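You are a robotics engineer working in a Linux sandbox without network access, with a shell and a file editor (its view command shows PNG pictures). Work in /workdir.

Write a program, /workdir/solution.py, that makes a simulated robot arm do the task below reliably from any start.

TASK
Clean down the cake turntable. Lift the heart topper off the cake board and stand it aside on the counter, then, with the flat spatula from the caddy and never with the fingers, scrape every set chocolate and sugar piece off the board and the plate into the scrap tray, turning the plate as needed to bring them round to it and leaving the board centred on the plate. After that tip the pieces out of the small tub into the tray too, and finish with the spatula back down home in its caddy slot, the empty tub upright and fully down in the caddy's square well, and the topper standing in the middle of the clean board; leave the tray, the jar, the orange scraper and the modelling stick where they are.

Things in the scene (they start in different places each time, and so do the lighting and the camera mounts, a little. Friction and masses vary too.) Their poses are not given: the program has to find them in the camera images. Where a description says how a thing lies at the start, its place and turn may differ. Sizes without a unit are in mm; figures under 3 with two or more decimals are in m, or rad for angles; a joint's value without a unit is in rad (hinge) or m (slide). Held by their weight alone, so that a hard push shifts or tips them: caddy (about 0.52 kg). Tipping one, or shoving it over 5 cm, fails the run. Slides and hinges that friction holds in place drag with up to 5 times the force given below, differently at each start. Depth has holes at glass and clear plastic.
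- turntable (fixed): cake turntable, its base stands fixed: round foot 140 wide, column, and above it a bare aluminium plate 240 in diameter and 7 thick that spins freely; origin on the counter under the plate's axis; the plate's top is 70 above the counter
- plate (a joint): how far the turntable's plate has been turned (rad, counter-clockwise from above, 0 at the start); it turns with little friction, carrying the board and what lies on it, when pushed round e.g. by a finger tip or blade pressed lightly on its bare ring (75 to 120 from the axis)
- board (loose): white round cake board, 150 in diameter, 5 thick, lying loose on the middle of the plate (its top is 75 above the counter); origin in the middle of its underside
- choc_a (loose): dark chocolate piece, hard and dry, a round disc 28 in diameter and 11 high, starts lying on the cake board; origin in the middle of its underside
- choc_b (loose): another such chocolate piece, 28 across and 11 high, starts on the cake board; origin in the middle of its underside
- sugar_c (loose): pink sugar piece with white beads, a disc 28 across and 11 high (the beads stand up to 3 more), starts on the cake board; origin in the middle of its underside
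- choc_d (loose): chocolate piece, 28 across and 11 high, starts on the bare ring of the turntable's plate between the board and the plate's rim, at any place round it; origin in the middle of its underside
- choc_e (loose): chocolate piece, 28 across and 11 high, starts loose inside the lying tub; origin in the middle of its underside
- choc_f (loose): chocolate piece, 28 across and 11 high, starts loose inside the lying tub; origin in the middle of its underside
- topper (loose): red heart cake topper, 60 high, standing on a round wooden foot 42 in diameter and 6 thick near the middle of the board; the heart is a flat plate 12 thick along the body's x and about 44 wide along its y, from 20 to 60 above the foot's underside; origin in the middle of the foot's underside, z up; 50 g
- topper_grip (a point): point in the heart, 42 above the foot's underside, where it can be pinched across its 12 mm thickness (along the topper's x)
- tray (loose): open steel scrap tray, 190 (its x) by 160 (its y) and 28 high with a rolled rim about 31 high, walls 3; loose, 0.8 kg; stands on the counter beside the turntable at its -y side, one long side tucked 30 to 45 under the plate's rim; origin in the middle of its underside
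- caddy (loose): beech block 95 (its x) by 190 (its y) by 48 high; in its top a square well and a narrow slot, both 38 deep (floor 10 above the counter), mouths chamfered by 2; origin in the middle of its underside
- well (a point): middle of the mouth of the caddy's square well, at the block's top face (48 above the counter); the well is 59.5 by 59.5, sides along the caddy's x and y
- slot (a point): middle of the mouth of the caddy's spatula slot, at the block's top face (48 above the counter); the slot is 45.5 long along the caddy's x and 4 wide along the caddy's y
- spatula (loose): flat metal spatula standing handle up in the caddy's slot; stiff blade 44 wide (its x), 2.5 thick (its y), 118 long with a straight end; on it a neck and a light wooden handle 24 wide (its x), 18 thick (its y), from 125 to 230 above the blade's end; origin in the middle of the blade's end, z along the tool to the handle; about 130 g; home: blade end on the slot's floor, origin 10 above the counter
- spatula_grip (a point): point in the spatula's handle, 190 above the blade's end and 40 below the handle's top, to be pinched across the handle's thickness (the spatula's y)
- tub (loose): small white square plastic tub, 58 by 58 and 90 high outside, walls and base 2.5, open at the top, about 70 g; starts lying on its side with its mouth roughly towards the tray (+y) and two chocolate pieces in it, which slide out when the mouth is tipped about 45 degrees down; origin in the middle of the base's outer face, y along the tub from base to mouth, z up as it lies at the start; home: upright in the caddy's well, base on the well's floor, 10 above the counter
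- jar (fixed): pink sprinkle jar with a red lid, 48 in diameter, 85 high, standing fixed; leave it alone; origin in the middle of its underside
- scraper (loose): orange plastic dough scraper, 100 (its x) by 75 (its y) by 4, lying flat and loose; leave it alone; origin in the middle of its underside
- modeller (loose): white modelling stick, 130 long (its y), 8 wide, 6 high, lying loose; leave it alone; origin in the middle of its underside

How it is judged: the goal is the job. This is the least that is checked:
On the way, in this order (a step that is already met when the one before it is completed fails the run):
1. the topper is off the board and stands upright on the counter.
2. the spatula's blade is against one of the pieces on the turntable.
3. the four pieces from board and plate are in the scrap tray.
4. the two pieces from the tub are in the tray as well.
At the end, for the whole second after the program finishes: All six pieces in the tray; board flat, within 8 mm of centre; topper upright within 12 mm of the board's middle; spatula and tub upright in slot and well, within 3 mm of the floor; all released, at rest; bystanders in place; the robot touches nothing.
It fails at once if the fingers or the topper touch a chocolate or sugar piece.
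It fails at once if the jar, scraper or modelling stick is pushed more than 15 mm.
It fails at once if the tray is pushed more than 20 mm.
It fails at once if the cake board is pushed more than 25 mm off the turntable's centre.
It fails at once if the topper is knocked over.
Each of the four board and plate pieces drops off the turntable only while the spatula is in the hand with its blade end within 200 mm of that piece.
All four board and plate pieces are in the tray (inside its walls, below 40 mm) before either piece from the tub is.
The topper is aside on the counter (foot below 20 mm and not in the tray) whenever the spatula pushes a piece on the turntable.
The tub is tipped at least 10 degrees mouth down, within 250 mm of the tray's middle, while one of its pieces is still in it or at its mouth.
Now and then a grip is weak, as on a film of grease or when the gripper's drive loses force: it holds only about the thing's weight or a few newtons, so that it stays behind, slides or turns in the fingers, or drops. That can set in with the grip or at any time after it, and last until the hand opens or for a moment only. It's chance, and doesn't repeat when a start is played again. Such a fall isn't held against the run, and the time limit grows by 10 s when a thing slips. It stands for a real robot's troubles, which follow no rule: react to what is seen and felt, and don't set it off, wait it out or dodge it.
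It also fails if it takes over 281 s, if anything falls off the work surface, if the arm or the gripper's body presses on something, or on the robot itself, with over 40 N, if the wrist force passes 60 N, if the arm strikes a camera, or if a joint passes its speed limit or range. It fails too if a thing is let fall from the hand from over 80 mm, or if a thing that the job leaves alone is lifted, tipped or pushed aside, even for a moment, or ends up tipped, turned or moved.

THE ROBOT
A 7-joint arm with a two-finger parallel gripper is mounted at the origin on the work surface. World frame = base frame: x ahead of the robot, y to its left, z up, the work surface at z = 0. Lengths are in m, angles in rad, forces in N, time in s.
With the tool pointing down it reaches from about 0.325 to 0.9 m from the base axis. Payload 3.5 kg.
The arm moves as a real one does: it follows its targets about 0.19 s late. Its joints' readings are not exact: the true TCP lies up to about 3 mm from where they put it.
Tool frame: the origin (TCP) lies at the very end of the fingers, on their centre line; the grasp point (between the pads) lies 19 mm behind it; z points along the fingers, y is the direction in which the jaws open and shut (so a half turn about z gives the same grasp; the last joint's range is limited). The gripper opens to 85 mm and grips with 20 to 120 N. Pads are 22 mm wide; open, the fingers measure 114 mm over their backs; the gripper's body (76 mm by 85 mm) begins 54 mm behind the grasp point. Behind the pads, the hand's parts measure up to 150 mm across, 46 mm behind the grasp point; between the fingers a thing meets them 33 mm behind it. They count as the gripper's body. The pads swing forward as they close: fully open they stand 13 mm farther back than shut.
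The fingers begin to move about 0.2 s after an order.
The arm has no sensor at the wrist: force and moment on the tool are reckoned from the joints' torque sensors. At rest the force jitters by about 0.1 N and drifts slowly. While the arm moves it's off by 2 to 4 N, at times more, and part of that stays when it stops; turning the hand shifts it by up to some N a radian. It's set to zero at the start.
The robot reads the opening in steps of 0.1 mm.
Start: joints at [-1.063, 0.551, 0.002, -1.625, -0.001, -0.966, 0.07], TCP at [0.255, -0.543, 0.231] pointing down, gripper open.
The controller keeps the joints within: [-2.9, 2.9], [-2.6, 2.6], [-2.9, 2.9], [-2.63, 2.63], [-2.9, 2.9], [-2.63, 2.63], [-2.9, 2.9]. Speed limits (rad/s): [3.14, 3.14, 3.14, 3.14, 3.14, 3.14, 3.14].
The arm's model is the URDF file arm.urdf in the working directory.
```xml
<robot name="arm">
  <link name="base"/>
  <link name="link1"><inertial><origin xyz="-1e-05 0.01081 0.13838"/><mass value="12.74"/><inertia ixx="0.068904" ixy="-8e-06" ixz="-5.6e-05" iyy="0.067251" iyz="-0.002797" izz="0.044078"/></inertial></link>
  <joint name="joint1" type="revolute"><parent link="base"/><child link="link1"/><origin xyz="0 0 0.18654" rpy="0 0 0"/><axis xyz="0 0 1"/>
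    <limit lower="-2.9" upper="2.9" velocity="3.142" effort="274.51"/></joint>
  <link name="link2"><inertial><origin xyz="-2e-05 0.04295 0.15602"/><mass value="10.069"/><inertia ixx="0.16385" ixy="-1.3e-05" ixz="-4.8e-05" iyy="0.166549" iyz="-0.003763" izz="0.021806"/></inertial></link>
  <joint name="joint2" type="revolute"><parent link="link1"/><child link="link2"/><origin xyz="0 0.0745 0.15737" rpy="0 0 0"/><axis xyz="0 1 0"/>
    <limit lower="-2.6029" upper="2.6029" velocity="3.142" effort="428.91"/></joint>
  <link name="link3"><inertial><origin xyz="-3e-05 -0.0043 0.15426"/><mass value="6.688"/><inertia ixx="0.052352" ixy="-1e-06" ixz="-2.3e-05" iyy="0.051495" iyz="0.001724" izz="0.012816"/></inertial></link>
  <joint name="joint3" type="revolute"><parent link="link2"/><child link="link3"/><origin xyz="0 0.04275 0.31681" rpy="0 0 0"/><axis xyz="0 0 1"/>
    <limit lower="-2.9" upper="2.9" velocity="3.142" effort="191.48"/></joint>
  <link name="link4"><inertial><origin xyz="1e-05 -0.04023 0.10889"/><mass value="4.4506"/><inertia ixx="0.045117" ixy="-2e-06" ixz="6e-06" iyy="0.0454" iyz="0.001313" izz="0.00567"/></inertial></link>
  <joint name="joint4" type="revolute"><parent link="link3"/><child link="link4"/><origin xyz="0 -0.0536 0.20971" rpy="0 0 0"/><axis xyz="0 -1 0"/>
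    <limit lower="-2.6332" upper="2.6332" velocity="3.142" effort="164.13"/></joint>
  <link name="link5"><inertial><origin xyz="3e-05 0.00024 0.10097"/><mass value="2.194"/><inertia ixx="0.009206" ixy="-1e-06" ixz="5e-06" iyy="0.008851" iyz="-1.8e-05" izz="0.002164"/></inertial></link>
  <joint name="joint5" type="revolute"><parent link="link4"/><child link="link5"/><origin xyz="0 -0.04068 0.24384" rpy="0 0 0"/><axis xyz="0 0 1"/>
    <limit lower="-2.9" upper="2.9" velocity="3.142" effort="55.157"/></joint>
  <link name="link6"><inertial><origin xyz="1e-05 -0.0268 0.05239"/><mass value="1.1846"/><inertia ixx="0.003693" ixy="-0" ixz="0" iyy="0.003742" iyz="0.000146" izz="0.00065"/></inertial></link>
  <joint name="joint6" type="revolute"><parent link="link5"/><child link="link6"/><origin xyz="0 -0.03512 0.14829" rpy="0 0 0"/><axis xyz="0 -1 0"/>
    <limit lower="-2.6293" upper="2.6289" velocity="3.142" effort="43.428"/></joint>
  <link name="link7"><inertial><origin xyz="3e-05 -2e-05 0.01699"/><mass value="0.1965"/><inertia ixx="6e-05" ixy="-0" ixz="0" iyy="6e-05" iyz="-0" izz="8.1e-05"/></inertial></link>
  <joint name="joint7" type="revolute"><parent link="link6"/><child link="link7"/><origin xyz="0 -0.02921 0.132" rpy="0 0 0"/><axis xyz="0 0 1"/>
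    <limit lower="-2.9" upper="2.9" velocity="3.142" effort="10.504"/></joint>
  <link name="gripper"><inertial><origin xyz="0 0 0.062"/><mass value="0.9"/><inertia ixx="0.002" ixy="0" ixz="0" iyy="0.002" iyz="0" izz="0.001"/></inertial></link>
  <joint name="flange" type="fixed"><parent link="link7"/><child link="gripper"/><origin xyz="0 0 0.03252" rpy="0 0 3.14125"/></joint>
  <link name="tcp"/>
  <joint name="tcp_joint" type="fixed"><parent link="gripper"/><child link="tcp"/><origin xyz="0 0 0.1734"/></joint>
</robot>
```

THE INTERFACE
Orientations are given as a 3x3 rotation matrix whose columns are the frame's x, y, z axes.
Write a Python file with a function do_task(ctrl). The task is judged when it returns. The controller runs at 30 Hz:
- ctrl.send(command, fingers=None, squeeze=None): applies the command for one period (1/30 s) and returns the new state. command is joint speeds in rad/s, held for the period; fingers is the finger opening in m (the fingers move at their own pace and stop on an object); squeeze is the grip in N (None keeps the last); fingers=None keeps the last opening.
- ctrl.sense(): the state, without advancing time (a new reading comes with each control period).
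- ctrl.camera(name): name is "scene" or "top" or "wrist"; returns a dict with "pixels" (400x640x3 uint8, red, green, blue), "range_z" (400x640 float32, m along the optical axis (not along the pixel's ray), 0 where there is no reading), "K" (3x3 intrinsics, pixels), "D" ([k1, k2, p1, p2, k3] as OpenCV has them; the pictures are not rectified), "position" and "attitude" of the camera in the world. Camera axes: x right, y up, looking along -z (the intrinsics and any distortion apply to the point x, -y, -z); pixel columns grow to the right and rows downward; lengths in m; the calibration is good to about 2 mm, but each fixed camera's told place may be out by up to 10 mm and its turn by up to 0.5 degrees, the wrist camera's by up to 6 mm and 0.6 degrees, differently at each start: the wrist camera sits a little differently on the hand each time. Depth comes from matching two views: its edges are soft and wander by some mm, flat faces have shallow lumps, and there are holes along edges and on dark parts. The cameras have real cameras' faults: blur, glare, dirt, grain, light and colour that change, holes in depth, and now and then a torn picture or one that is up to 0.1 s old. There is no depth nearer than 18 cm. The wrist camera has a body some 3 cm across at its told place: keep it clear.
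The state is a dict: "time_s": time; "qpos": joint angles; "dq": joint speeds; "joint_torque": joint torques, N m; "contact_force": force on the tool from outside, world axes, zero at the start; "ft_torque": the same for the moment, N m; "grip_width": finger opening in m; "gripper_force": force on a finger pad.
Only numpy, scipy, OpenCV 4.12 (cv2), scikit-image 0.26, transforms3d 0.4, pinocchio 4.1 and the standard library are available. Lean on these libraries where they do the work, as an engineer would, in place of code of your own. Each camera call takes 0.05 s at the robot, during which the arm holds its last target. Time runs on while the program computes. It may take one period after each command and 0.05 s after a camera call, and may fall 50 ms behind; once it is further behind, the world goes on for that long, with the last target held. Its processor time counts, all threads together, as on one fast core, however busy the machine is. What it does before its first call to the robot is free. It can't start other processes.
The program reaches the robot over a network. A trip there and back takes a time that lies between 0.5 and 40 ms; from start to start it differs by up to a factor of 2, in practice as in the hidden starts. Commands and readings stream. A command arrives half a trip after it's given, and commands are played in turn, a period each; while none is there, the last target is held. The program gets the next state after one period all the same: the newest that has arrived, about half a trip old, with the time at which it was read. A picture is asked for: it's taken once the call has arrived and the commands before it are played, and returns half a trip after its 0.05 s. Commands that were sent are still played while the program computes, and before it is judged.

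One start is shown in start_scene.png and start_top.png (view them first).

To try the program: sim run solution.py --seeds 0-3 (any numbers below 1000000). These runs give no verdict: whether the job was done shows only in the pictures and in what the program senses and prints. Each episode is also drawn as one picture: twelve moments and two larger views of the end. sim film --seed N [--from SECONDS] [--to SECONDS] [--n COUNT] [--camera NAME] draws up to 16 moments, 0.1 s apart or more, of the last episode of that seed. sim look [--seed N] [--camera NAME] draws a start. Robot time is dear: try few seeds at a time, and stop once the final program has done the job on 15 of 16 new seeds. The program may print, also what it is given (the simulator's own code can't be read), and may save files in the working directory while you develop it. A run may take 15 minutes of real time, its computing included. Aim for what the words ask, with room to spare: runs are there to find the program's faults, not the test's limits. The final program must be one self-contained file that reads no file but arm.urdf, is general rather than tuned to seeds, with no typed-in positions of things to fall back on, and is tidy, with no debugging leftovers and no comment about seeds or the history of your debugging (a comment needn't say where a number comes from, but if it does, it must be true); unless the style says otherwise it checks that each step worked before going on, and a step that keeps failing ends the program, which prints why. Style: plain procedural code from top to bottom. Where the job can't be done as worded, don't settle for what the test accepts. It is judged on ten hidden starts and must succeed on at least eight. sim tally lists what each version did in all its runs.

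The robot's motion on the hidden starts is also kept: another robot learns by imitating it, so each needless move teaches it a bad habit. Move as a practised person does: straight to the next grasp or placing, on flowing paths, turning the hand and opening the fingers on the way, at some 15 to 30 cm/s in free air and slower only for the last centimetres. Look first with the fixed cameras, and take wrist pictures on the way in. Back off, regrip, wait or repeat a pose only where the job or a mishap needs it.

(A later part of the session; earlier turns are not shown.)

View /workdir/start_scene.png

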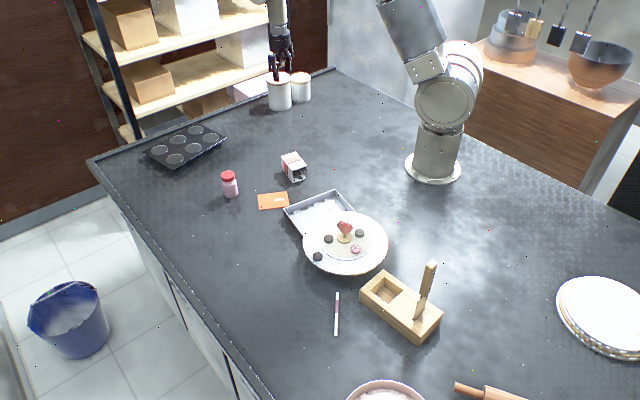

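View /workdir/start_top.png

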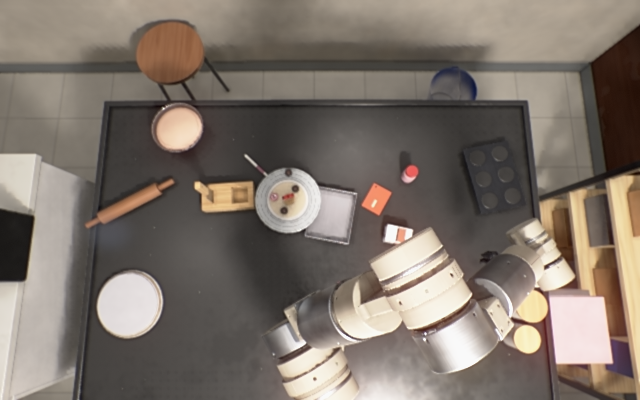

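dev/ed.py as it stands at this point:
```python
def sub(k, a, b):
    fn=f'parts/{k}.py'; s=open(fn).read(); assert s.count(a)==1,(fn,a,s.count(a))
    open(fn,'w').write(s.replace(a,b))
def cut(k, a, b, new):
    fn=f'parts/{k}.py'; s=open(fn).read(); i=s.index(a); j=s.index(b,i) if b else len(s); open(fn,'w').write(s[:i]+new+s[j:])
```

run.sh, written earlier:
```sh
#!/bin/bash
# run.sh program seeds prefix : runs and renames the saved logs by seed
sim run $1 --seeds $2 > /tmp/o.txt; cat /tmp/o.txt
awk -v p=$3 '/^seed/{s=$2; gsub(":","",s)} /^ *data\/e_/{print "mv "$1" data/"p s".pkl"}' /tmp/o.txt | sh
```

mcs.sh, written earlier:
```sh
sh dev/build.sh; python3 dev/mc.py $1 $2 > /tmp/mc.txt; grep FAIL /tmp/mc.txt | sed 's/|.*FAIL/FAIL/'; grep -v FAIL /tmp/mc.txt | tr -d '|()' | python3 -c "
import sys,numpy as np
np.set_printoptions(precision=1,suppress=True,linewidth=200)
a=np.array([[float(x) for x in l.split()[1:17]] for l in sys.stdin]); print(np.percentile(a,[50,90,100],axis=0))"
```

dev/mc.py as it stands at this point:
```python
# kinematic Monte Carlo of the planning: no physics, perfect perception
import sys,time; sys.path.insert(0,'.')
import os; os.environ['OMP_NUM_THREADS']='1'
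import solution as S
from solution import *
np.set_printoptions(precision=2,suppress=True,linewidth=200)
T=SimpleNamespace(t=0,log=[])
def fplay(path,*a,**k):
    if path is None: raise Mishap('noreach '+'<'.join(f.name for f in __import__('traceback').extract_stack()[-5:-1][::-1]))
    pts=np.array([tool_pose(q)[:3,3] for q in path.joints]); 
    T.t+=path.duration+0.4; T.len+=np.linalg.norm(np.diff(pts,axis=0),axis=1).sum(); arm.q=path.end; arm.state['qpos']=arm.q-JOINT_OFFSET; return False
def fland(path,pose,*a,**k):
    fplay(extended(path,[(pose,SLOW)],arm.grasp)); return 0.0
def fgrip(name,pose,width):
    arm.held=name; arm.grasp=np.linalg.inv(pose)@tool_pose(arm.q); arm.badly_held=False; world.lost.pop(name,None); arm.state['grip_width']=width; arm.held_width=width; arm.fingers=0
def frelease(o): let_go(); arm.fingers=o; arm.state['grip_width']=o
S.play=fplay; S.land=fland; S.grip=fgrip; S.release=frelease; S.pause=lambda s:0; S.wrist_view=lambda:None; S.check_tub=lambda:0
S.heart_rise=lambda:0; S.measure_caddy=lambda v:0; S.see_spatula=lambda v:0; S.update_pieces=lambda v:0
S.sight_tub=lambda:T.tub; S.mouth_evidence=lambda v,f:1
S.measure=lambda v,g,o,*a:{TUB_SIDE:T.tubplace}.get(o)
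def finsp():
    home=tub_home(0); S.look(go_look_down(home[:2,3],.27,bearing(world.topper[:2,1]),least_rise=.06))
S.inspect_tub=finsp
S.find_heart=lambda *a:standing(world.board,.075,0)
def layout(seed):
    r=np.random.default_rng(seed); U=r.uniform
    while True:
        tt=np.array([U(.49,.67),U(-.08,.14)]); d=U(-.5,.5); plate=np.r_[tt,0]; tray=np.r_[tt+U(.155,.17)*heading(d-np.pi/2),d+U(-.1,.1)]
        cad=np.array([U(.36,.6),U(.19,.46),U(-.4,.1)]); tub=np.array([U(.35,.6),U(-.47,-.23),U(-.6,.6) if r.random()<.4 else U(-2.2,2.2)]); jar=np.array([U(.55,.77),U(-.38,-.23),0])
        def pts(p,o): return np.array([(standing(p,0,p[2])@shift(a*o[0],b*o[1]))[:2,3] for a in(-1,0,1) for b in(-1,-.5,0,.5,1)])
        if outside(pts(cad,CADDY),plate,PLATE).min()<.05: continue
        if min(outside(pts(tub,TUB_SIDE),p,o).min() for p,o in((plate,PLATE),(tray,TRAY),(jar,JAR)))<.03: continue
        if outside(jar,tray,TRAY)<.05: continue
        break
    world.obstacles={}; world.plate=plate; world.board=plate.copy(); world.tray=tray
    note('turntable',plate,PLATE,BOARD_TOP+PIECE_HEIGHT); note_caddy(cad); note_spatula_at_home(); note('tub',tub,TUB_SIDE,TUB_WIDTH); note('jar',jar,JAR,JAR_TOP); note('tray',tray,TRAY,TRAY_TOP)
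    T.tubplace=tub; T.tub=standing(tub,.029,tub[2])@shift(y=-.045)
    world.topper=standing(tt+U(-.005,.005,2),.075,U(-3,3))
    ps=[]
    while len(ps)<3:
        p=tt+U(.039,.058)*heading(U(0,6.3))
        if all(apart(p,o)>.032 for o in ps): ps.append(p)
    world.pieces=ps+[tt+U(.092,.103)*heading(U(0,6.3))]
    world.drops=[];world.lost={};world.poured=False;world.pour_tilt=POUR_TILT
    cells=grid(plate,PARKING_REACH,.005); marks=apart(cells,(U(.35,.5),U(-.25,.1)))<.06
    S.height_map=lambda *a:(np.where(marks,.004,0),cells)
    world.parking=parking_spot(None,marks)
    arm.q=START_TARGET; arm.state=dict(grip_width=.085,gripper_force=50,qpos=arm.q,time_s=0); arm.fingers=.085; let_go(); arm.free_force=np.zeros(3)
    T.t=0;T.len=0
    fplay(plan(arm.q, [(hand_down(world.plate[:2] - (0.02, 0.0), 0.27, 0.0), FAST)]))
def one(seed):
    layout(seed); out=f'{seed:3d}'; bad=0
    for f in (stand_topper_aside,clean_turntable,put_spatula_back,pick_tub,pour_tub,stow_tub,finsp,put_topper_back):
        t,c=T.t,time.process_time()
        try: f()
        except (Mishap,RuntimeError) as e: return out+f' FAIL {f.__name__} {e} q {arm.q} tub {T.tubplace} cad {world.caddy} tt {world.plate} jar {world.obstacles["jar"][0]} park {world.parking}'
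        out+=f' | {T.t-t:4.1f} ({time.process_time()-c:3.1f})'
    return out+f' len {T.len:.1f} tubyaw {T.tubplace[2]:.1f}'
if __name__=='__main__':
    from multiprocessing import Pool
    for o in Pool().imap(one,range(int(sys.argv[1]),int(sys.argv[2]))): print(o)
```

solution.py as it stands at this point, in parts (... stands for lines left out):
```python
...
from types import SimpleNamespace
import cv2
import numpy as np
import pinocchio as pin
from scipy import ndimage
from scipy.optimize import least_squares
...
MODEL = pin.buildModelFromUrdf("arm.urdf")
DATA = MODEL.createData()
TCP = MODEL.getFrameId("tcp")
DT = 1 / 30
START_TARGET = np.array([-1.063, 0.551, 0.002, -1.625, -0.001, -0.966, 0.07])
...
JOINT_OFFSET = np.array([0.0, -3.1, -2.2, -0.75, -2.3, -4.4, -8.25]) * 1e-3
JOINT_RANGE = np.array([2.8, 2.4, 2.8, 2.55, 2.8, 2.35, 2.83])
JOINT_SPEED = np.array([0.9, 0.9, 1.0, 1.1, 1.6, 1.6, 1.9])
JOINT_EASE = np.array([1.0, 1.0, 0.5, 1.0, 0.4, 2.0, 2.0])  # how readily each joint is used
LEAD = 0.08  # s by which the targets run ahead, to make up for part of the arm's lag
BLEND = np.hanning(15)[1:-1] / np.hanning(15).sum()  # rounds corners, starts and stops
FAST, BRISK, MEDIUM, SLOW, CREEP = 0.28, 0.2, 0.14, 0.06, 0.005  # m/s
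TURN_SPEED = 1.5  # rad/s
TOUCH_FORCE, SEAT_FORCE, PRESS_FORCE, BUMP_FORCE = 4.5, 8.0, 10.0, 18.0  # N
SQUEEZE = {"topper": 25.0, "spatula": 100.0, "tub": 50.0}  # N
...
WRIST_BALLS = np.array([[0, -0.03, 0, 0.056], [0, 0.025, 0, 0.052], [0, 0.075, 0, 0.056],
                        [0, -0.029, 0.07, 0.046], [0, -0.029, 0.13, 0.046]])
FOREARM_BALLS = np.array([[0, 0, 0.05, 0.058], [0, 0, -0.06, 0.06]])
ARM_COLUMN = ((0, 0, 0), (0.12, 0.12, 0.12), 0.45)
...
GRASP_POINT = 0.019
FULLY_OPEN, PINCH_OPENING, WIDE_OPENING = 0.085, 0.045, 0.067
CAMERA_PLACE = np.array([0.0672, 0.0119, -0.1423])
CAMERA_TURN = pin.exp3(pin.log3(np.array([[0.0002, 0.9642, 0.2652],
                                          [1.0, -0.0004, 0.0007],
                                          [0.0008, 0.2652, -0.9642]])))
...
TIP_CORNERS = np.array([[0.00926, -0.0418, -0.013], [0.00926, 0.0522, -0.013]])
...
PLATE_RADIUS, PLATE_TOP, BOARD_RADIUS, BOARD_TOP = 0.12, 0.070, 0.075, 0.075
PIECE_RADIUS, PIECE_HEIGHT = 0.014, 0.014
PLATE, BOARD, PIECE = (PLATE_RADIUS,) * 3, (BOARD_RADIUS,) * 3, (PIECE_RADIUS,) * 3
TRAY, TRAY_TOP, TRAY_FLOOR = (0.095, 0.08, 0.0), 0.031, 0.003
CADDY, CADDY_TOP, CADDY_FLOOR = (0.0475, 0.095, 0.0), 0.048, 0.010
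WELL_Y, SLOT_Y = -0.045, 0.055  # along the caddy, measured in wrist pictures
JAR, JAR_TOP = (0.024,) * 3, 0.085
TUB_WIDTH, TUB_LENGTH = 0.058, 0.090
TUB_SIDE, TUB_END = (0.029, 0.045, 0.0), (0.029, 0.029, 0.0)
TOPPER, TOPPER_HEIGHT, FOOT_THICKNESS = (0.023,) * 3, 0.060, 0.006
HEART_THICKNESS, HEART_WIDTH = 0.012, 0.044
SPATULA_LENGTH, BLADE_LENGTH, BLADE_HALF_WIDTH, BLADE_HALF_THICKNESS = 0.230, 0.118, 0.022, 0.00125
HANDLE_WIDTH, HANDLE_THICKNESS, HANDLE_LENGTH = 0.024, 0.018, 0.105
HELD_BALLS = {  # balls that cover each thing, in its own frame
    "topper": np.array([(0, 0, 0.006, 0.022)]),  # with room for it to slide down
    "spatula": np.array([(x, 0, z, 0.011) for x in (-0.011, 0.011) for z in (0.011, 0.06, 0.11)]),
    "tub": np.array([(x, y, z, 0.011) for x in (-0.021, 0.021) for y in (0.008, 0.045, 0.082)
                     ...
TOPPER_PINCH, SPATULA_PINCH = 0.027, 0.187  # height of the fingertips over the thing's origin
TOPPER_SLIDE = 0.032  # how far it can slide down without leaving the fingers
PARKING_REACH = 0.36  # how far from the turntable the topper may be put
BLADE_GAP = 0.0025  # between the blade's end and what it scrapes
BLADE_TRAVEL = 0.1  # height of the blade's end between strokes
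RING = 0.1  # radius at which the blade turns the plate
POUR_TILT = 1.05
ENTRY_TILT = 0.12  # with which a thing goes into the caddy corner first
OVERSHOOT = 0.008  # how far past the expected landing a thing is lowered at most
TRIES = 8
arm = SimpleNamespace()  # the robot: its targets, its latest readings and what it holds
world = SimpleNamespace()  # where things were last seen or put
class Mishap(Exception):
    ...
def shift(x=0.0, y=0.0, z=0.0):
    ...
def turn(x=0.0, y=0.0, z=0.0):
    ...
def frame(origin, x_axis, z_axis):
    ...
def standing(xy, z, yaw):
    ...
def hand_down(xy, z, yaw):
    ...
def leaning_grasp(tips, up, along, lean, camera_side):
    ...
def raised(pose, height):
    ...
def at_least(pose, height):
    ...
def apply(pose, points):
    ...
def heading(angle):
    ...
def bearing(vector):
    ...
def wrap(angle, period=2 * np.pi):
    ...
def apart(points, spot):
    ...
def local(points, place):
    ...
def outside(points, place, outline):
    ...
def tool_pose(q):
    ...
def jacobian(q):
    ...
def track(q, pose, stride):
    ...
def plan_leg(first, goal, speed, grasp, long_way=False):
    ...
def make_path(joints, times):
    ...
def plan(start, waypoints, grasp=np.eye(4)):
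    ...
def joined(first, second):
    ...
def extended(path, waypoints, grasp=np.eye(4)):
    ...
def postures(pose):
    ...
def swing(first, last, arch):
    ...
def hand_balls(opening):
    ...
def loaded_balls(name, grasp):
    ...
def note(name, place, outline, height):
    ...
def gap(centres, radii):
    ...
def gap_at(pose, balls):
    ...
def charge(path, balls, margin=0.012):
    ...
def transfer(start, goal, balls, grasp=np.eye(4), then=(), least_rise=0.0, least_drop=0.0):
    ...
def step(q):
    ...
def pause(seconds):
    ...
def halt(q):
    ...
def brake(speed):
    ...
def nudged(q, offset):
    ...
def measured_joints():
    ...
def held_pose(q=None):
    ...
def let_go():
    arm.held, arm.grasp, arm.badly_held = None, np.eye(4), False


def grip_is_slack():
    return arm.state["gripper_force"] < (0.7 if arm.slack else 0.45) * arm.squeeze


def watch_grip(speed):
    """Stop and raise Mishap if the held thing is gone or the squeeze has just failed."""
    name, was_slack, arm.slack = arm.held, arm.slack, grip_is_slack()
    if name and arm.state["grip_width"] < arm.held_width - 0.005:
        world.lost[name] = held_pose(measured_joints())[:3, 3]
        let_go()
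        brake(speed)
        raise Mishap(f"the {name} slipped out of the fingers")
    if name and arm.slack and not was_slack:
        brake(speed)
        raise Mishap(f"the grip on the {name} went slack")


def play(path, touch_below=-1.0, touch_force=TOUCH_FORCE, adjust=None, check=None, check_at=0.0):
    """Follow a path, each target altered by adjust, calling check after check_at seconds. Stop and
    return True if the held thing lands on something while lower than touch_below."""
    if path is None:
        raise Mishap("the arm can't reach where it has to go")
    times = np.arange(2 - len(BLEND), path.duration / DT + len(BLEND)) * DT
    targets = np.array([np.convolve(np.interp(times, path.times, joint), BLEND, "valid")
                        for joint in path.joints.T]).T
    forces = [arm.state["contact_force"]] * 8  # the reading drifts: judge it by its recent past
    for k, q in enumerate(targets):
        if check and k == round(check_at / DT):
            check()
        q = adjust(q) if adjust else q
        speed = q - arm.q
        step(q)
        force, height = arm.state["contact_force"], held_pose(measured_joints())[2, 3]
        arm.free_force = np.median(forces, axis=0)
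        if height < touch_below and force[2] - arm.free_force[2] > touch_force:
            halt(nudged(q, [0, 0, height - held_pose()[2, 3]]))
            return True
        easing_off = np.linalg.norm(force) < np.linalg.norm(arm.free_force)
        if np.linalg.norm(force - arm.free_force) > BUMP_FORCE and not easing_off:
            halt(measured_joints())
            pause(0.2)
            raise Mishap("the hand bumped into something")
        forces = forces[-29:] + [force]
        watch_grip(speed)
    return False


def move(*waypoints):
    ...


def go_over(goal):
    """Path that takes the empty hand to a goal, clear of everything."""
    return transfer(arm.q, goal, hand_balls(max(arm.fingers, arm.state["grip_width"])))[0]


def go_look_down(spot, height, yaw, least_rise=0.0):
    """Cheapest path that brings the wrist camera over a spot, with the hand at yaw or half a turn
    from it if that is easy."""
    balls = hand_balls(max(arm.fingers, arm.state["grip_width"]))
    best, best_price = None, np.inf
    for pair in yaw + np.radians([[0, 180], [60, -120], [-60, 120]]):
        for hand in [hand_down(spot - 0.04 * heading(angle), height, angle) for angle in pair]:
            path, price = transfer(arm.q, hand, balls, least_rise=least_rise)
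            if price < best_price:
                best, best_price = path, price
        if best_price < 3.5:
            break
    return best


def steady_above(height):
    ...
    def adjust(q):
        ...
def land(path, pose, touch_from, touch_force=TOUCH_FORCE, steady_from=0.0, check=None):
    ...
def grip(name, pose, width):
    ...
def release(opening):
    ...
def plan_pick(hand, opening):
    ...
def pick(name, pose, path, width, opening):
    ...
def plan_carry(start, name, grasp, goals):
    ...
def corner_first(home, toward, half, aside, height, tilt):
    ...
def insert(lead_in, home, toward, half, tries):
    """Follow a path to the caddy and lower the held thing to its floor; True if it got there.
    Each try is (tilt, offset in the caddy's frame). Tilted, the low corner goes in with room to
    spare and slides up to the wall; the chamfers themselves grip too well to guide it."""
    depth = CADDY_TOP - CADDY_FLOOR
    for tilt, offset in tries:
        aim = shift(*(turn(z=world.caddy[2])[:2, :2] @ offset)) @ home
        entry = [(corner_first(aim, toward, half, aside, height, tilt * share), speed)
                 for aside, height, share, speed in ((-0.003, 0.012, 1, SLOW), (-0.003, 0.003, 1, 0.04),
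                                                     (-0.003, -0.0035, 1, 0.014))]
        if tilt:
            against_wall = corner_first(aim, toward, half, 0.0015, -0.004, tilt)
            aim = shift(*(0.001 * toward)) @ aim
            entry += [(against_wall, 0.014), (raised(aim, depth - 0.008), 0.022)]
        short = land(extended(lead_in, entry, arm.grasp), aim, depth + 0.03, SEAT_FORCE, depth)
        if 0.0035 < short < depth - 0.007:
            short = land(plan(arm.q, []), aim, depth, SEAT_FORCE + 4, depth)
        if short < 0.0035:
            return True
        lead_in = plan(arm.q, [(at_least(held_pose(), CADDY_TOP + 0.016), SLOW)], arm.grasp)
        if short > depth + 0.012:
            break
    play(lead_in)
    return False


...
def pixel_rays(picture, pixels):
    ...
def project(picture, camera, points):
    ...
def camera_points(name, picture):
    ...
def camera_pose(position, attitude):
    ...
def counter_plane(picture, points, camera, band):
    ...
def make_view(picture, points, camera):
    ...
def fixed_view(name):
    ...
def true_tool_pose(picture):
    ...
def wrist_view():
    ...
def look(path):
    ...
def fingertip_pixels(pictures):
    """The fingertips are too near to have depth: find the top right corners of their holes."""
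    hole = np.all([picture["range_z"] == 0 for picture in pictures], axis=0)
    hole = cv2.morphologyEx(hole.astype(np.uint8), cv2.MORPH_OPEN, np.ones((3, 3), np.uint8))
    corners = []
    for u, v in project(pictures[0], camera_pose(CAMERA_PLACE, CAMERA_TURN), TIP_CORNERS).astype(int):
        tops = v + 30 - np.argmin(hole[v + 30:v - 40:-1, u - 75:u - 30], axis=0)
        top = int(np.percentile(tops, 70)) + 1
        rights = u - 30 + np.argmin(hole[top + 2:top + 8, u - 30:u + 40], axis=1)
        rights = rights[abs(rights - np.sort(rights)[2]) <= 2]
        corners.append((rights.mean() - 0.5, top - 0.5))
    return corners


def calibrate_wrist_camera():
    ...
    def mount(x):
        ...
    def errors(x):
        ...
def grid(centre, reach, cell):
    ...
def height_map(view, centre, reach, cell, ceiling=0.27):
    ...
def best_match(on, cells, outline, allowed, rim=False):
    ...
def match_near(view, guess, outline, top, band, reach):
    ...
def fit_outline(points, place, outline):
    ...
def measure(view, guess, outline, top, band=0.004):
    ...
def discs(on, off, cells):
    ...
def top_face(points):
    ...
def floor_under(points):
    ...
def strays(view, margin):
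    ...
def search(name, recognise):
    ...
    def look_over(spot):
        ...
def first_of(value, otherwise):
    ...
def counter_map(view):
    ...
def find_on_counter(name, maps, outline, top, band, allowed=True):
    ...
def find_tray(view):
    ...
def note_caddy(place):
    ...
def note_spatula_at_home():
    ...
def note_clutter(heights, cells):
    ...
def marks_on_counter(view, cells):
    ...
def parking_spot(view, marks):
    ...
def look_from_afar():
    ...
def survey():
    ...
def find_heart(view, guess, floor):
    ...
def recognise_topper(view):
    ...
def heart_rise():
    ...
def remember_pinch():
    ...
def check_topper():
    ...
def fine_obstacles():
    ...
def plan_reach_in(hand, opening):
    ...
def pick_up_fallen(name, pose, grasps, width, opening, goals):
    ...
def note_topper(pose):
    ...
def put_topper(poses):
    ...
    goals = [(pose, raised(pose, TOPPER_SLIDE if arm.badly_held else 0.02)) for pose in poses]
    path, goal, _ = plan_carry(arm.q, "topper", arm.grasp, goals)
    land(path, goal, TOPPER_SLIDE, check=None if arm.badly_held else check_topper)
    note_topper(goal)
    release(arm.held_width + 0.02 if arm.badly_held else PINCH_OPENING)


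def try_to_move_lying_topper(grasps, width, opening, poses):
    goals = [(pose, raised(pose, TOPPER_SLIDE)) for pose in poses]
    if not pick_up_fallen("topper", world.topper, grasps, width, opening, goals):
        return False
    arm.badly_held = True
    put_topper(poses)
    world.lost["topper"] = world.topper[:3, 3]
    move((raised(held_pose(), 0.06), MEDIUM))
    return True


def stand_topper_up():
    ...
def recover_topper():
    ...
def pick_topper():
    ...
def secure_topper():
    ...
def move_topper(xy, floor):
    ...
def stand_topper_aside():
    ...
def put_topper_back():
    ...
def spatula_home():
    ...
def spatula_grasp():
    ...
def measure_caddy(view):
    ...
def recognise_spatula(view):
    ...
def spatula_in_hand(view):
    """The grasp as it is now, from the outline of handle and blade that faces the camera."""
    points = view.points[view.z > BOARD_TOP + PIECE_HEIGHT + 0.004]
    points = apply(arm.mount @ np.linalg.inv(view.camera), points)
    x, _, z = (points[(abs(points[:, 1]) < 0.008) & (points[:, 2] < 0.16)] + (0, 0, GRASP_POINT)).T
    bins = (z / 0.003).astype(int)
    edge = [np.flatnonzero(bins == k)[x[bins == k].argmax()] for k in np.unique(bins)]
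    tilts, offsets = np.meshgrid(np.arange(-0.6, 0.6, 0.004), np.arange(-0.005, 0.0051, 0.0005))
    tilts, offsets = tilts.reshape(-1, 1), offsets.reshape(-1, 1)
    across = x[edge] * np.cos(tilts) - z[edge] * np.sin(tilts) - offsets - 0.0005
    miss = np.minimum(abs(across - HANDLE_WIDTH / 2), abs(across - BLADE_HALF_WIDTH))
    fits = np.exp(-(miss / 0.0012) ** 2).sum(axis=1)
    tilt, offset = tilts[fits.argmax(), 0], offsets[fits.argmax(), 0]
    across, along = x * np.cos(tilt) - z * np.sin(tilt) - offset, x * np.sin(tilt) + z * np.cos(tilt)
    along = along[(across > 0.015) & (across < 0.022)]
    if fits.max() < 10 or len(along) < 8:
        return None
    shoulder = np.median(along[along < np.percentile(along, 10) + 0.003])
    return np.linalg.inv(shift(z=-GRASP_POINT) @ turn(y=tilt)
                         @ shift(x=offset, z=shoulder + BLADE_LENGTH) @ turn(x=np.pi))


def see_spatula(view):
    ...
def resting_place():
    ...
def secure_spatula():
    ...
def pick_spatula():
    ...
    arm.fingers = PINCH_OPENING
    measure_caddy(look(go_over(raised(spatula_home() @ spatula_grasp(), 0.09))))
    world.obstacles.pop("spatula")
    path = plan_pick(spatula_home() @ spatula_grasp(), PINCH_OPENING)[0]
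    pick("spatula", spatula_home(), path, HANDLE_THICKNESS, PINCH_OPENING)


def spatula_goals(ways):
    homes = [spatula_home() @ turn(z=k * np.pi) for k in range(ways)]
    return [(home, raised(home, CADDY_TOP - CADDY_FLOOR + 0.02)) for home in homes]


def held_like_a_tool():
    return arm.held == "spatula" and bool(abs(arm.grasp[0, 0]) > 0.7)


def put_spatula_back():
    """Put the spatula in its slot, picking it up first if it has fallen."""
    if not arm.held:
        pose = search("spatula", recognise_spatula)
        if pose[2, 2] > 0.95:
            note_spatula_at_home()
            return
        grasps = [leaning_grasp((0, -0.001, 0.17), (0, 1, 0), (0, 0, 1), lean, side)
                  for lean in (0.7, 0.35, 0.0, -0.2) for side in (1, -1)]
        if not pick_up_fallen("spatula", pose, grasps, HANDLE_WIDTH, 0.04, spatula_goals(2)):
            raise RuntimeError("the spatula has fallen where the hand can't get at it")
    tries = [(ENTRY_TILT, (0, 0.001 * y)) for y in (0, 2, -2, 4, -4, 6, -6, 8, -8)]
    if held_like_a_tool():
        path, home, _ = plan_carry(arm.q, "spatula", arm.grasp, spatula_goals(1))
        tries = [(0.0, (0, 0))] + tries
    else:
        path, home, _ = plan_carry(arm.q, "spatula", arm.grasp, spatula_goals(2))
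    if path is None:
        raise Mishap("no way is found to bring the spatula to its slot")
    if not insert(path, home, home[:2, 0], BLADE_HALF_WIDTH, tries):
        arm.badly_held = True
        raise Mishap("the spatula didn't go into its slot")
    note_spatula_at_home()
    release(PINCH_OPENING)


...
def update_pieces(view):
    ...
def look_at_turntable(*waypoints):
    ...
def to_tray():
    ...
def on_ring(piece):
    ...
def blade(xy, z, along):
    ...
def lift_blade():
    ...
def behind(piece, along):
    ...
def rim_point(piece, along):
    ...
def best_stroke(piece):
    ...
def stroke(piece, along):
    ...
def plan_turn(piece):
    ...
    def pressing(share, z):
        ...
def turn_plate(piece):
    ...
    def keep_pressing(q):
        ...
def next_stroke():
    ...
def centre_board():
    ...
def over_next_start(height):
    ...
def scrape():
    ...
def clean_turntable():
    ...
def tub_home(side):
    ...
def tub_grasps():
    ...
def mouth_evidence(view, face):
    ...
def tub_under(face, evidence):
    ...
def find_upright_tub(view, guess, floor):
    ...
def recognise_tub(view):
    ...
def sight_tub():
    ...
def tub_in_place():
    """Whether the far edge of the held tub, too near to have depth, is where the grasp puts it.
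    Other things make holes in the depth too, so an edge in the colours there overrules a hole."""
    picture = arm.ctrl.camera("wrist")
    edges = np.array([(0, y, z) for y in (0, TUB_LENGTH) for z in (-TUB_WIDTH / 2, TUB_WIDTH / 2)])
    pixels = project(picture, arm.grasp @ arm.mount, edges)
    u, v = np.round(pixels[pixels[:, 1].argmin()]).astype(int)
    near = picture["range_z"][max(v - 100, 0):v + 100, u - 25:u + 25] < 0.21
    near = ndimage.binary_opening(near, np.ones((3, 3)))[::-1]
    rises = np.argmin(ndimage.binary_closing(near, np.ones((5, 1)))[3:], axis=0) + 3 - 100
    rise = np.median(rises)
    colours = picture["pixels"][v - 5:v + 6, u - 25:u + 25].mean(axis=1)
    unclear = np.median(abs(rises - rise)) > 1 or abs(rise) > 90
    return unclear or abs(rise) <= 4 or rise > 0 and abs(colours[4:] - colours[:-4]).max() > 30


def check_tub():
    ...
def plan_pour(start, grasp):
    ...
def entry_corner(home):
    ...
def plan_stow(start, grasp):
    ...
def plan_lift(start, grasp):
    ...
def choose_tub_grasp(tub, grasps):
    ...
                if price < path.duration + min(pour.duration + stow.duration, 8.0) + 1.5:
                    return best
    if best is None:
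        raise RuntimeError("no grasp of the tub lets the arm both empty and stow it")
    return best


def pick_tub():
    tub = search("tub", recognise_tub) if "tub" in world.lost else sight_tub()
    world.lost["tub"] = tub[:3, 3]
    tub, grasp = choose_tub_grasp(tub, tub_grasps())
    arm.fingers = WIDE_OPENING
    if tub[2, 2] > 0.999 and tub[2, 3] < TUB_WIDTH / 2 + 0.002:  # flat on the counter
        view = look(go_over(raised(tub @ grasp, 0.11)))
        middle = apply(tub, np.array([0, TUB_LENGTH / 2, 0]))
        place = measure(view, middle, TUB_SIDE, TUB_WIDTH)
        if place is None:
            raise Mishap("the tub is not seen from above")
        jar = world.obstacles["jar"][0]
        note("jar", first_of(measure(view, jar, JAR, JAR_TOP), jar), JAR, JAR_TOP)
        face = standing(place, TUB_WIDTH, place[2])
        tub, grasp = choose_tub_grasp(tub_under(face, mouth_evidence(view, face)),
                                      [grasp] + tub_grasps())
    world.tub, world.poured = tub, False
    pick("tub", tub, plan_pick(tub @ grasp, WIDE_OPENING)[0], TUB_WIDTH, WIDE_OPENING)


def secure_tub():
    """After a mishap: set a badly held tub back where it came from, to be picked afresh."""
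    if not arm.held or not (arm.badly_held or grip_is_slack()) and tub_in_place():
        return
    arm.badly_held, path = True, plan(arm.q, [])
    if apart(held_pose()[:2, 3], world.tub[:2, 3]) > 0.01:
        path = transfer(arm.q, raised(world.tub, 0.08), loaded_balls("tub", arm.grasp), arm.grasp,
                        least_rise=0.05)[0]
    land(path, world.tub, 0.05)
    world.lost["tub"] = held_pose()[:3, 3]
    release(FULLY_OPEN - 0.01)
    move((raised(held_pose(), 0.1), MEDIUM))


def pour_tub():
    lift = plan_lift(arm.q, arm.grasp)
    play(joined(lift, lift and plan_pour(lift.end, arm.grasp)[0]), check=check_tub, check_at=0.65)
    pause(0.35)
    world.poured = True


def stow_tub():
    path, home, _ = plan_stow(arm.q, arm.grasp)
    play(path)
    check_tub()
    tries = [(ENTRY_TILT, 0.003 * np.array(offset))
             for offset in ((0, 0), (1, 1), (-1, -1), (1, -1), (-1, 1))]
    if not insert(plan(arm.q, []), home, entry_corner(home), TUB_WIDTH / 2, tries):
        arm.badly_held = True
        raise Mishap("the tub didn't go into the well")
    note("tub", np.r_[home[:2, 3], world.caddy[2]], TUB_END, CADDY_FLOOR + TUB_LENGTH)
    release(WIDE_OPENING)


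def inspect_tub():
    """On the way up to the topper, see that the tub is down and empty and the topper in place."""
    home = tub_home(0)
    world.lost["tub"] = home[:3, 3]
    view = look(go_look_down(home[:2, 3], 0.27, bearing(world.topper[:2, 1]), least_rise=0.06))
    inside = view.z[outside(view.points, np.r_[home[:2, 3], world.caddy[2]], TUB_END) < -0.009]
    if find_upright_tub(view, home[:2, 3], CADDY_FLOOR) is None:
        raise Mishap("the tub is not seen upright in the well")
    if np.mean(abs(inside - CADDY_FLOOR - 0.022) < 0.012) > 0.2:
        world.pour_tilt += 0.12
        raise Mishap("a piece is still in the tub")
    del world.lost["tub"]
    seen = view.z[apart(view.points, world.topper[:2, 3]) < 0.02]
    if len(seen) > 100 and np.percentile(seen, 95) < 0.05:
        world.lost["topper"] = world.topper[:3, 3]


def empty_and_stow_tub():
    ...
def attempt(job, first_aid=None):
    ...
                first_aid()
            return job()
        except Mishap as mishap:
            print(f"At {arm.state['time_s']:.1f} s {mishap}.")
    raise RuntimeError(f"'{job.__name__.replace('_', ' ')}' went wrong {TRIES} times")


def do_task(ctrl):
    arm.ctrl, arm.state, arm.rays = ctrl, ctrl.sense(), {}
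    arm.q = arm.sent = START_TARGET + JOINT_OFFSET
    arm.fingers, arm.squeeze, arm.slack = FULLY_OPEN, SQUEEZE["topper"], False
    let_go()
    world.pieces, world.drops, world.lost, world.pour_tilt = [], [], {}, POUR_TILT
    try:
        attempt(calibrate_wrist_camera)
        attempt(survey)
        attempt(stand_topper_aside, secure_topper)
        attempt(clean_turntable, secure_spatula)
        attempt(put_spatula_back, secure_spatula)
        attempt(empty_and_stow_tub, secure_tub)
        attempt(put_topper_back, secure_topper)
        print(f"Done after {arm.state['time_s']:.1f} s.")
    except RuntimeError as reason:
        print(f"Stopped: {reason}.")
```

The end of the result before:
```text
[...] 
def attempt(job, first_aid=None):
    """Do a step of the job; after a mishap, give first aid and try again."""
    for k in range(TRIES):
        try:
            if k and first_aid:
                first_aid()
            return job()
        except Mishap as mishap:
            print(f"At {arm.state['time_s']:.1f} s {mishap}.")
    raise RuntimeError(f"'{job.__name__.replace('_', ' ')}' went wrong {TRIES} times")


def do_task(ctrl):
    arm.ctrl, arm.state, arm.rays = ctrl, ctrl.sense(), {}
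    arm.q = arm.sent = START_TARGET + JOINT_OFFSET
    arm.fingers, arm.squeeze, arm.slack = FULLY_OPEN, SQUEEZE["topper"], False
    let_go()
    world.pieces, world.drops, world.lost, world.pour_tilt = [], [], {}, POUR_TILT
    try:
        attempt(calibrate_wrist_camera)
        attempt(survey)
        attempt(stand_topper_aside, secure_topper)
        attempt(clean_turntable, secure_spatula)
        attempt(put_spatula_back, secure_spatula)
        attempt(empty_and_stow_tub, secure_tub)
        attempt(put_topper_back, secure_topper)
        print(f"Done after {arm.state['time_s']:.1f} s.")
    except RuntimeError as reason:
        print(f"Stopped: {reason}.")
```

```bash
cd /workdir && python3 - <<'E'
import sys; sys.path.insert(0,'dev')
from ed import *
sub(2,'''Stop and
    return True if the held thing lands on something while lower than touch_below."""''','''Stop
    early if the held thing lands on something while lower than touch_below."""''')
sub(2,'''held_pose()[2, 3]]))
            return True''','''held_pose()[2, 3]]))
            return''')
sub(2,'''        watch_grip(speed)
    return False
''','''        watch_grip(speed)
''')
sub(2,'''def go_look_down(spot, height, yaw, least_rise=0.0):
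    """Cheapest path that brings the wrist camera over a spot, with the hand at yaw or half a turn
    from it if that is easy."""
    balls = hand_balls(max(arm.fingers, arm.state["grip_width"]))
''','''def go_look_down(spot, height, yaw):
    """Cheapest path that lifts the hand out of where it is and brings the wrist camera over a spot,
    with the hand at yaw or half a turn from it if that is easy."""
    balls = hand_balls(max(arm.fingers, arm.state["grip_width"]))
    least_rise = 0.06 if held_pose()[2, 3] < height - 0.03 else 0.0
''')
sub(6,', bearing(world.topper[:2, 1]), least_rise=0.06))',', bearing(world.topper[:2, 1])))')
sub(2,'''        entry = [(corner_first(aim, toward, half, aside, height, tilt * share), speed)
                 for aside, height, share, speed in ((-0.003, 0.012, 1, SLOW), (-0.003, 0.003, 1, 0.04),
                                                     (-0.003, -0.0035, 1, 0.014))]
''','''        entry = [(corner_first(aim, toward, half, -0.003, height, tilt), speed)
                 for height, speed in ((0.012, SLOW), (0.003, 0.04), (-0.0035, 0.014))]
''')
sub(3,'''    corners = []
    for u, v in project(pictures[0], camera_pose(CAMERA_PLACE, CAMERA_TURN), TIP_CORNERS).astype(int):
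''','''    expected = project(pictures[0], camera_pose(CAMERA_PLACE, CAMERA_TURN), TIP_CORNERS)
    corners = []
    for u, v in expected.astype(int):
''')
sub(5,'''    across, along = x * np.cos(tilt) - z * np.sin(tilt) - offset, x * np.sin(tilt) + z * np.cos(tilt)
    along = along[(across > 0.015) & (across < 0.022)]
''','''    across = x * np.cos(tilt) - z * np.sin(tilt) - offset
    along = (x * np.sin(tilt) + z * np.cos(tilt))[(across > 0.015) & (across < 0.022)]
''')
sub(5,'''    if not insert(path, home, home[:2, 0], BLADE_HALF_WIDTH, tries):
''','''    went_in = insert(path, home, home[:2, 0], BLADE_HALF_WIDTH, tries)
    if went_in and held_like_a_tool() and held_pose()[2, 3] < CADDY_FLOOR - OVERSHOOT / 2:
        see_spatula(wrist_view())  # no floor was felt, so it has given way in the fingers
        went_in = held_pose()[2, 3] < CADDY_FLOOR + 0.004
    if not went_in:
''')
sub(5,'''    return arm.held == "spatula" and bool(abs(arm.grasp[0, 0]) > 0.7)''','''    """Whether the spatula is pinched across its handle's thickness, as for scraping."""
    return arm.held == "spatula" and abs(arm.grasp[0, 0]) > 0.7''')
sub(5,'''def spatula_goals(ways):
''','''def spatula_goals(ways):
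    """The slot as a goal to carry the spatula to, one way round or both."""
''')
sub(4,'''def try_to_move_lying_topper(grasps, width, opening, poses):
''','''def try_to_move_lying_topper(grasps, width, opening, poses):
    """Bring the lying topper to one of the poses; False if none of the grasps allows it."""
''')
sub(6,'''def pick_tub():
''','''def pick_tub():
    """Pick the tub up, measuring it and the jar on the way down if it lies on the counter."""
''')
sub(6,'''def pour_tub():
''','''def pour_tub():
    """Lift the tub, seeing that it comes along, and tip it over the tray."""
''')
sub(6,'''def stow_tub():
''','''def stow_tub():
    """Turn the tub upright on the way to the caddy and seat it in the well."""
''')
sub(6,'''    if not arm.held or not (arm.badly_held or grip_is_slack()) and tub_in_place():
''','''    if not arm.held or (not arm.badly_held and not grip_is_slack() and tub_in_place()):
''')
sub(6,'''    return unclear or abs(rise) <= 4 or rise > 0 and abs(colours[4:] - colours[:-4]).max() > 30
''','''    return unclear or abs(rise) <= 4 or (rise > 0 and abs(colours[4:] - colours[:-4]).max() > 30)
''')
sub(6,'''def do_task(ctrl):
''','''def do_task(ctrl):
    """Do the whole job, or stop and print why it can't be finished."""
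''')
E
sed -i 's/,least_rise=.06))/))/' dev/mc.py; sh dev/mcs.sh 0 100; awk 'length>100' solution.py; dev/run.sh dev/logged.py 20-23 r
```

```text
[[ 3.8  0.1 20.   0.   3.8  0.   4.8  0.4  3.5  0.   5.8  0.1  2.1  0.1  5.2  0.1]
 [ 4.1  0.1 22.   0.   4.1  0.   5.2  0.7  4.7  0.   6.5  0.2  2.8  0.3  5.7  0.1]
 [ 4.3  0.2 23.4  0.1  4.5  0.   9.   1.2  5.7  0.   7.8  0.3  4.7  0.6  6.6  0.2]]
seed 20: ran (63.33 s, 0.65 s of it while the program computed)
  peaks (forces smoothed over 0.04 s; joint_speed as a share of its limit): {'wrist_N': 12.53, 'joint_speed': 0.53}
  printed:
    Done after 62.0 s.
    data/e_1799224321801845.pkl
seed 21: ran (66.88 s, 0.68 s of it while the program computed)
  peaks (forces smoothed over 0.04 s; joint_speed as a share of its limit): {'wrist_N': 12.17, 'joint_speed': 0.5}
  printed:
    At 16.1 s the grip on the spatula went slack.
    Done after 65.5 s.
    data/e_1799224322785842.pkl
seed 22: ran (62.99 s, 1.07 s of it while the program computed)
  peaks (forces smoothed over 0.04 s; joint_speed as a share of its limit): {'wrist_N': 11.7, 'joint_speed': 0.6}
  printed:
    Done after 61.6 s.
    data/e_1799224320605067.pkl
seed 23: ran (87.05 s, 1.57 s of it while the program computed)
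  peaks (forces smoothed over 0.04 s; joint_speed as a share of its limit): {'wrist_N': 16.9, 'joint_speed': 0.6}
  printed:
    At 40.3 s the grip on the tub went slack.
    At 48.6 s the grip on the tub went slack.
    At 68.1 s the tub didn't go into the well.
    At 85.5 s the arm can't reach where it has to go.
    At 85.5 s the arm can't reach where it has to go.
    At 85.5 s the arm can't reach where it has to go.
    At 85.5 s the arm can't reach where it has to go.
    At 85.5 s the arm can't reach where it has to go.
    Stopped: 'empty and stow tub' went wrong 8 times.
    data/e_1799224345106695.pkl
seed 20 drawn, picture: /workdir/pics/film_66_20.png
seed 21 drawn, picture: /workdir/pics/film_66_21.png
seed 22 drawn, picture: /workdir/pics/film_66_22.png
seed 23 drawn, picture: /workdir/pics/film_66_23.png
4 run
```

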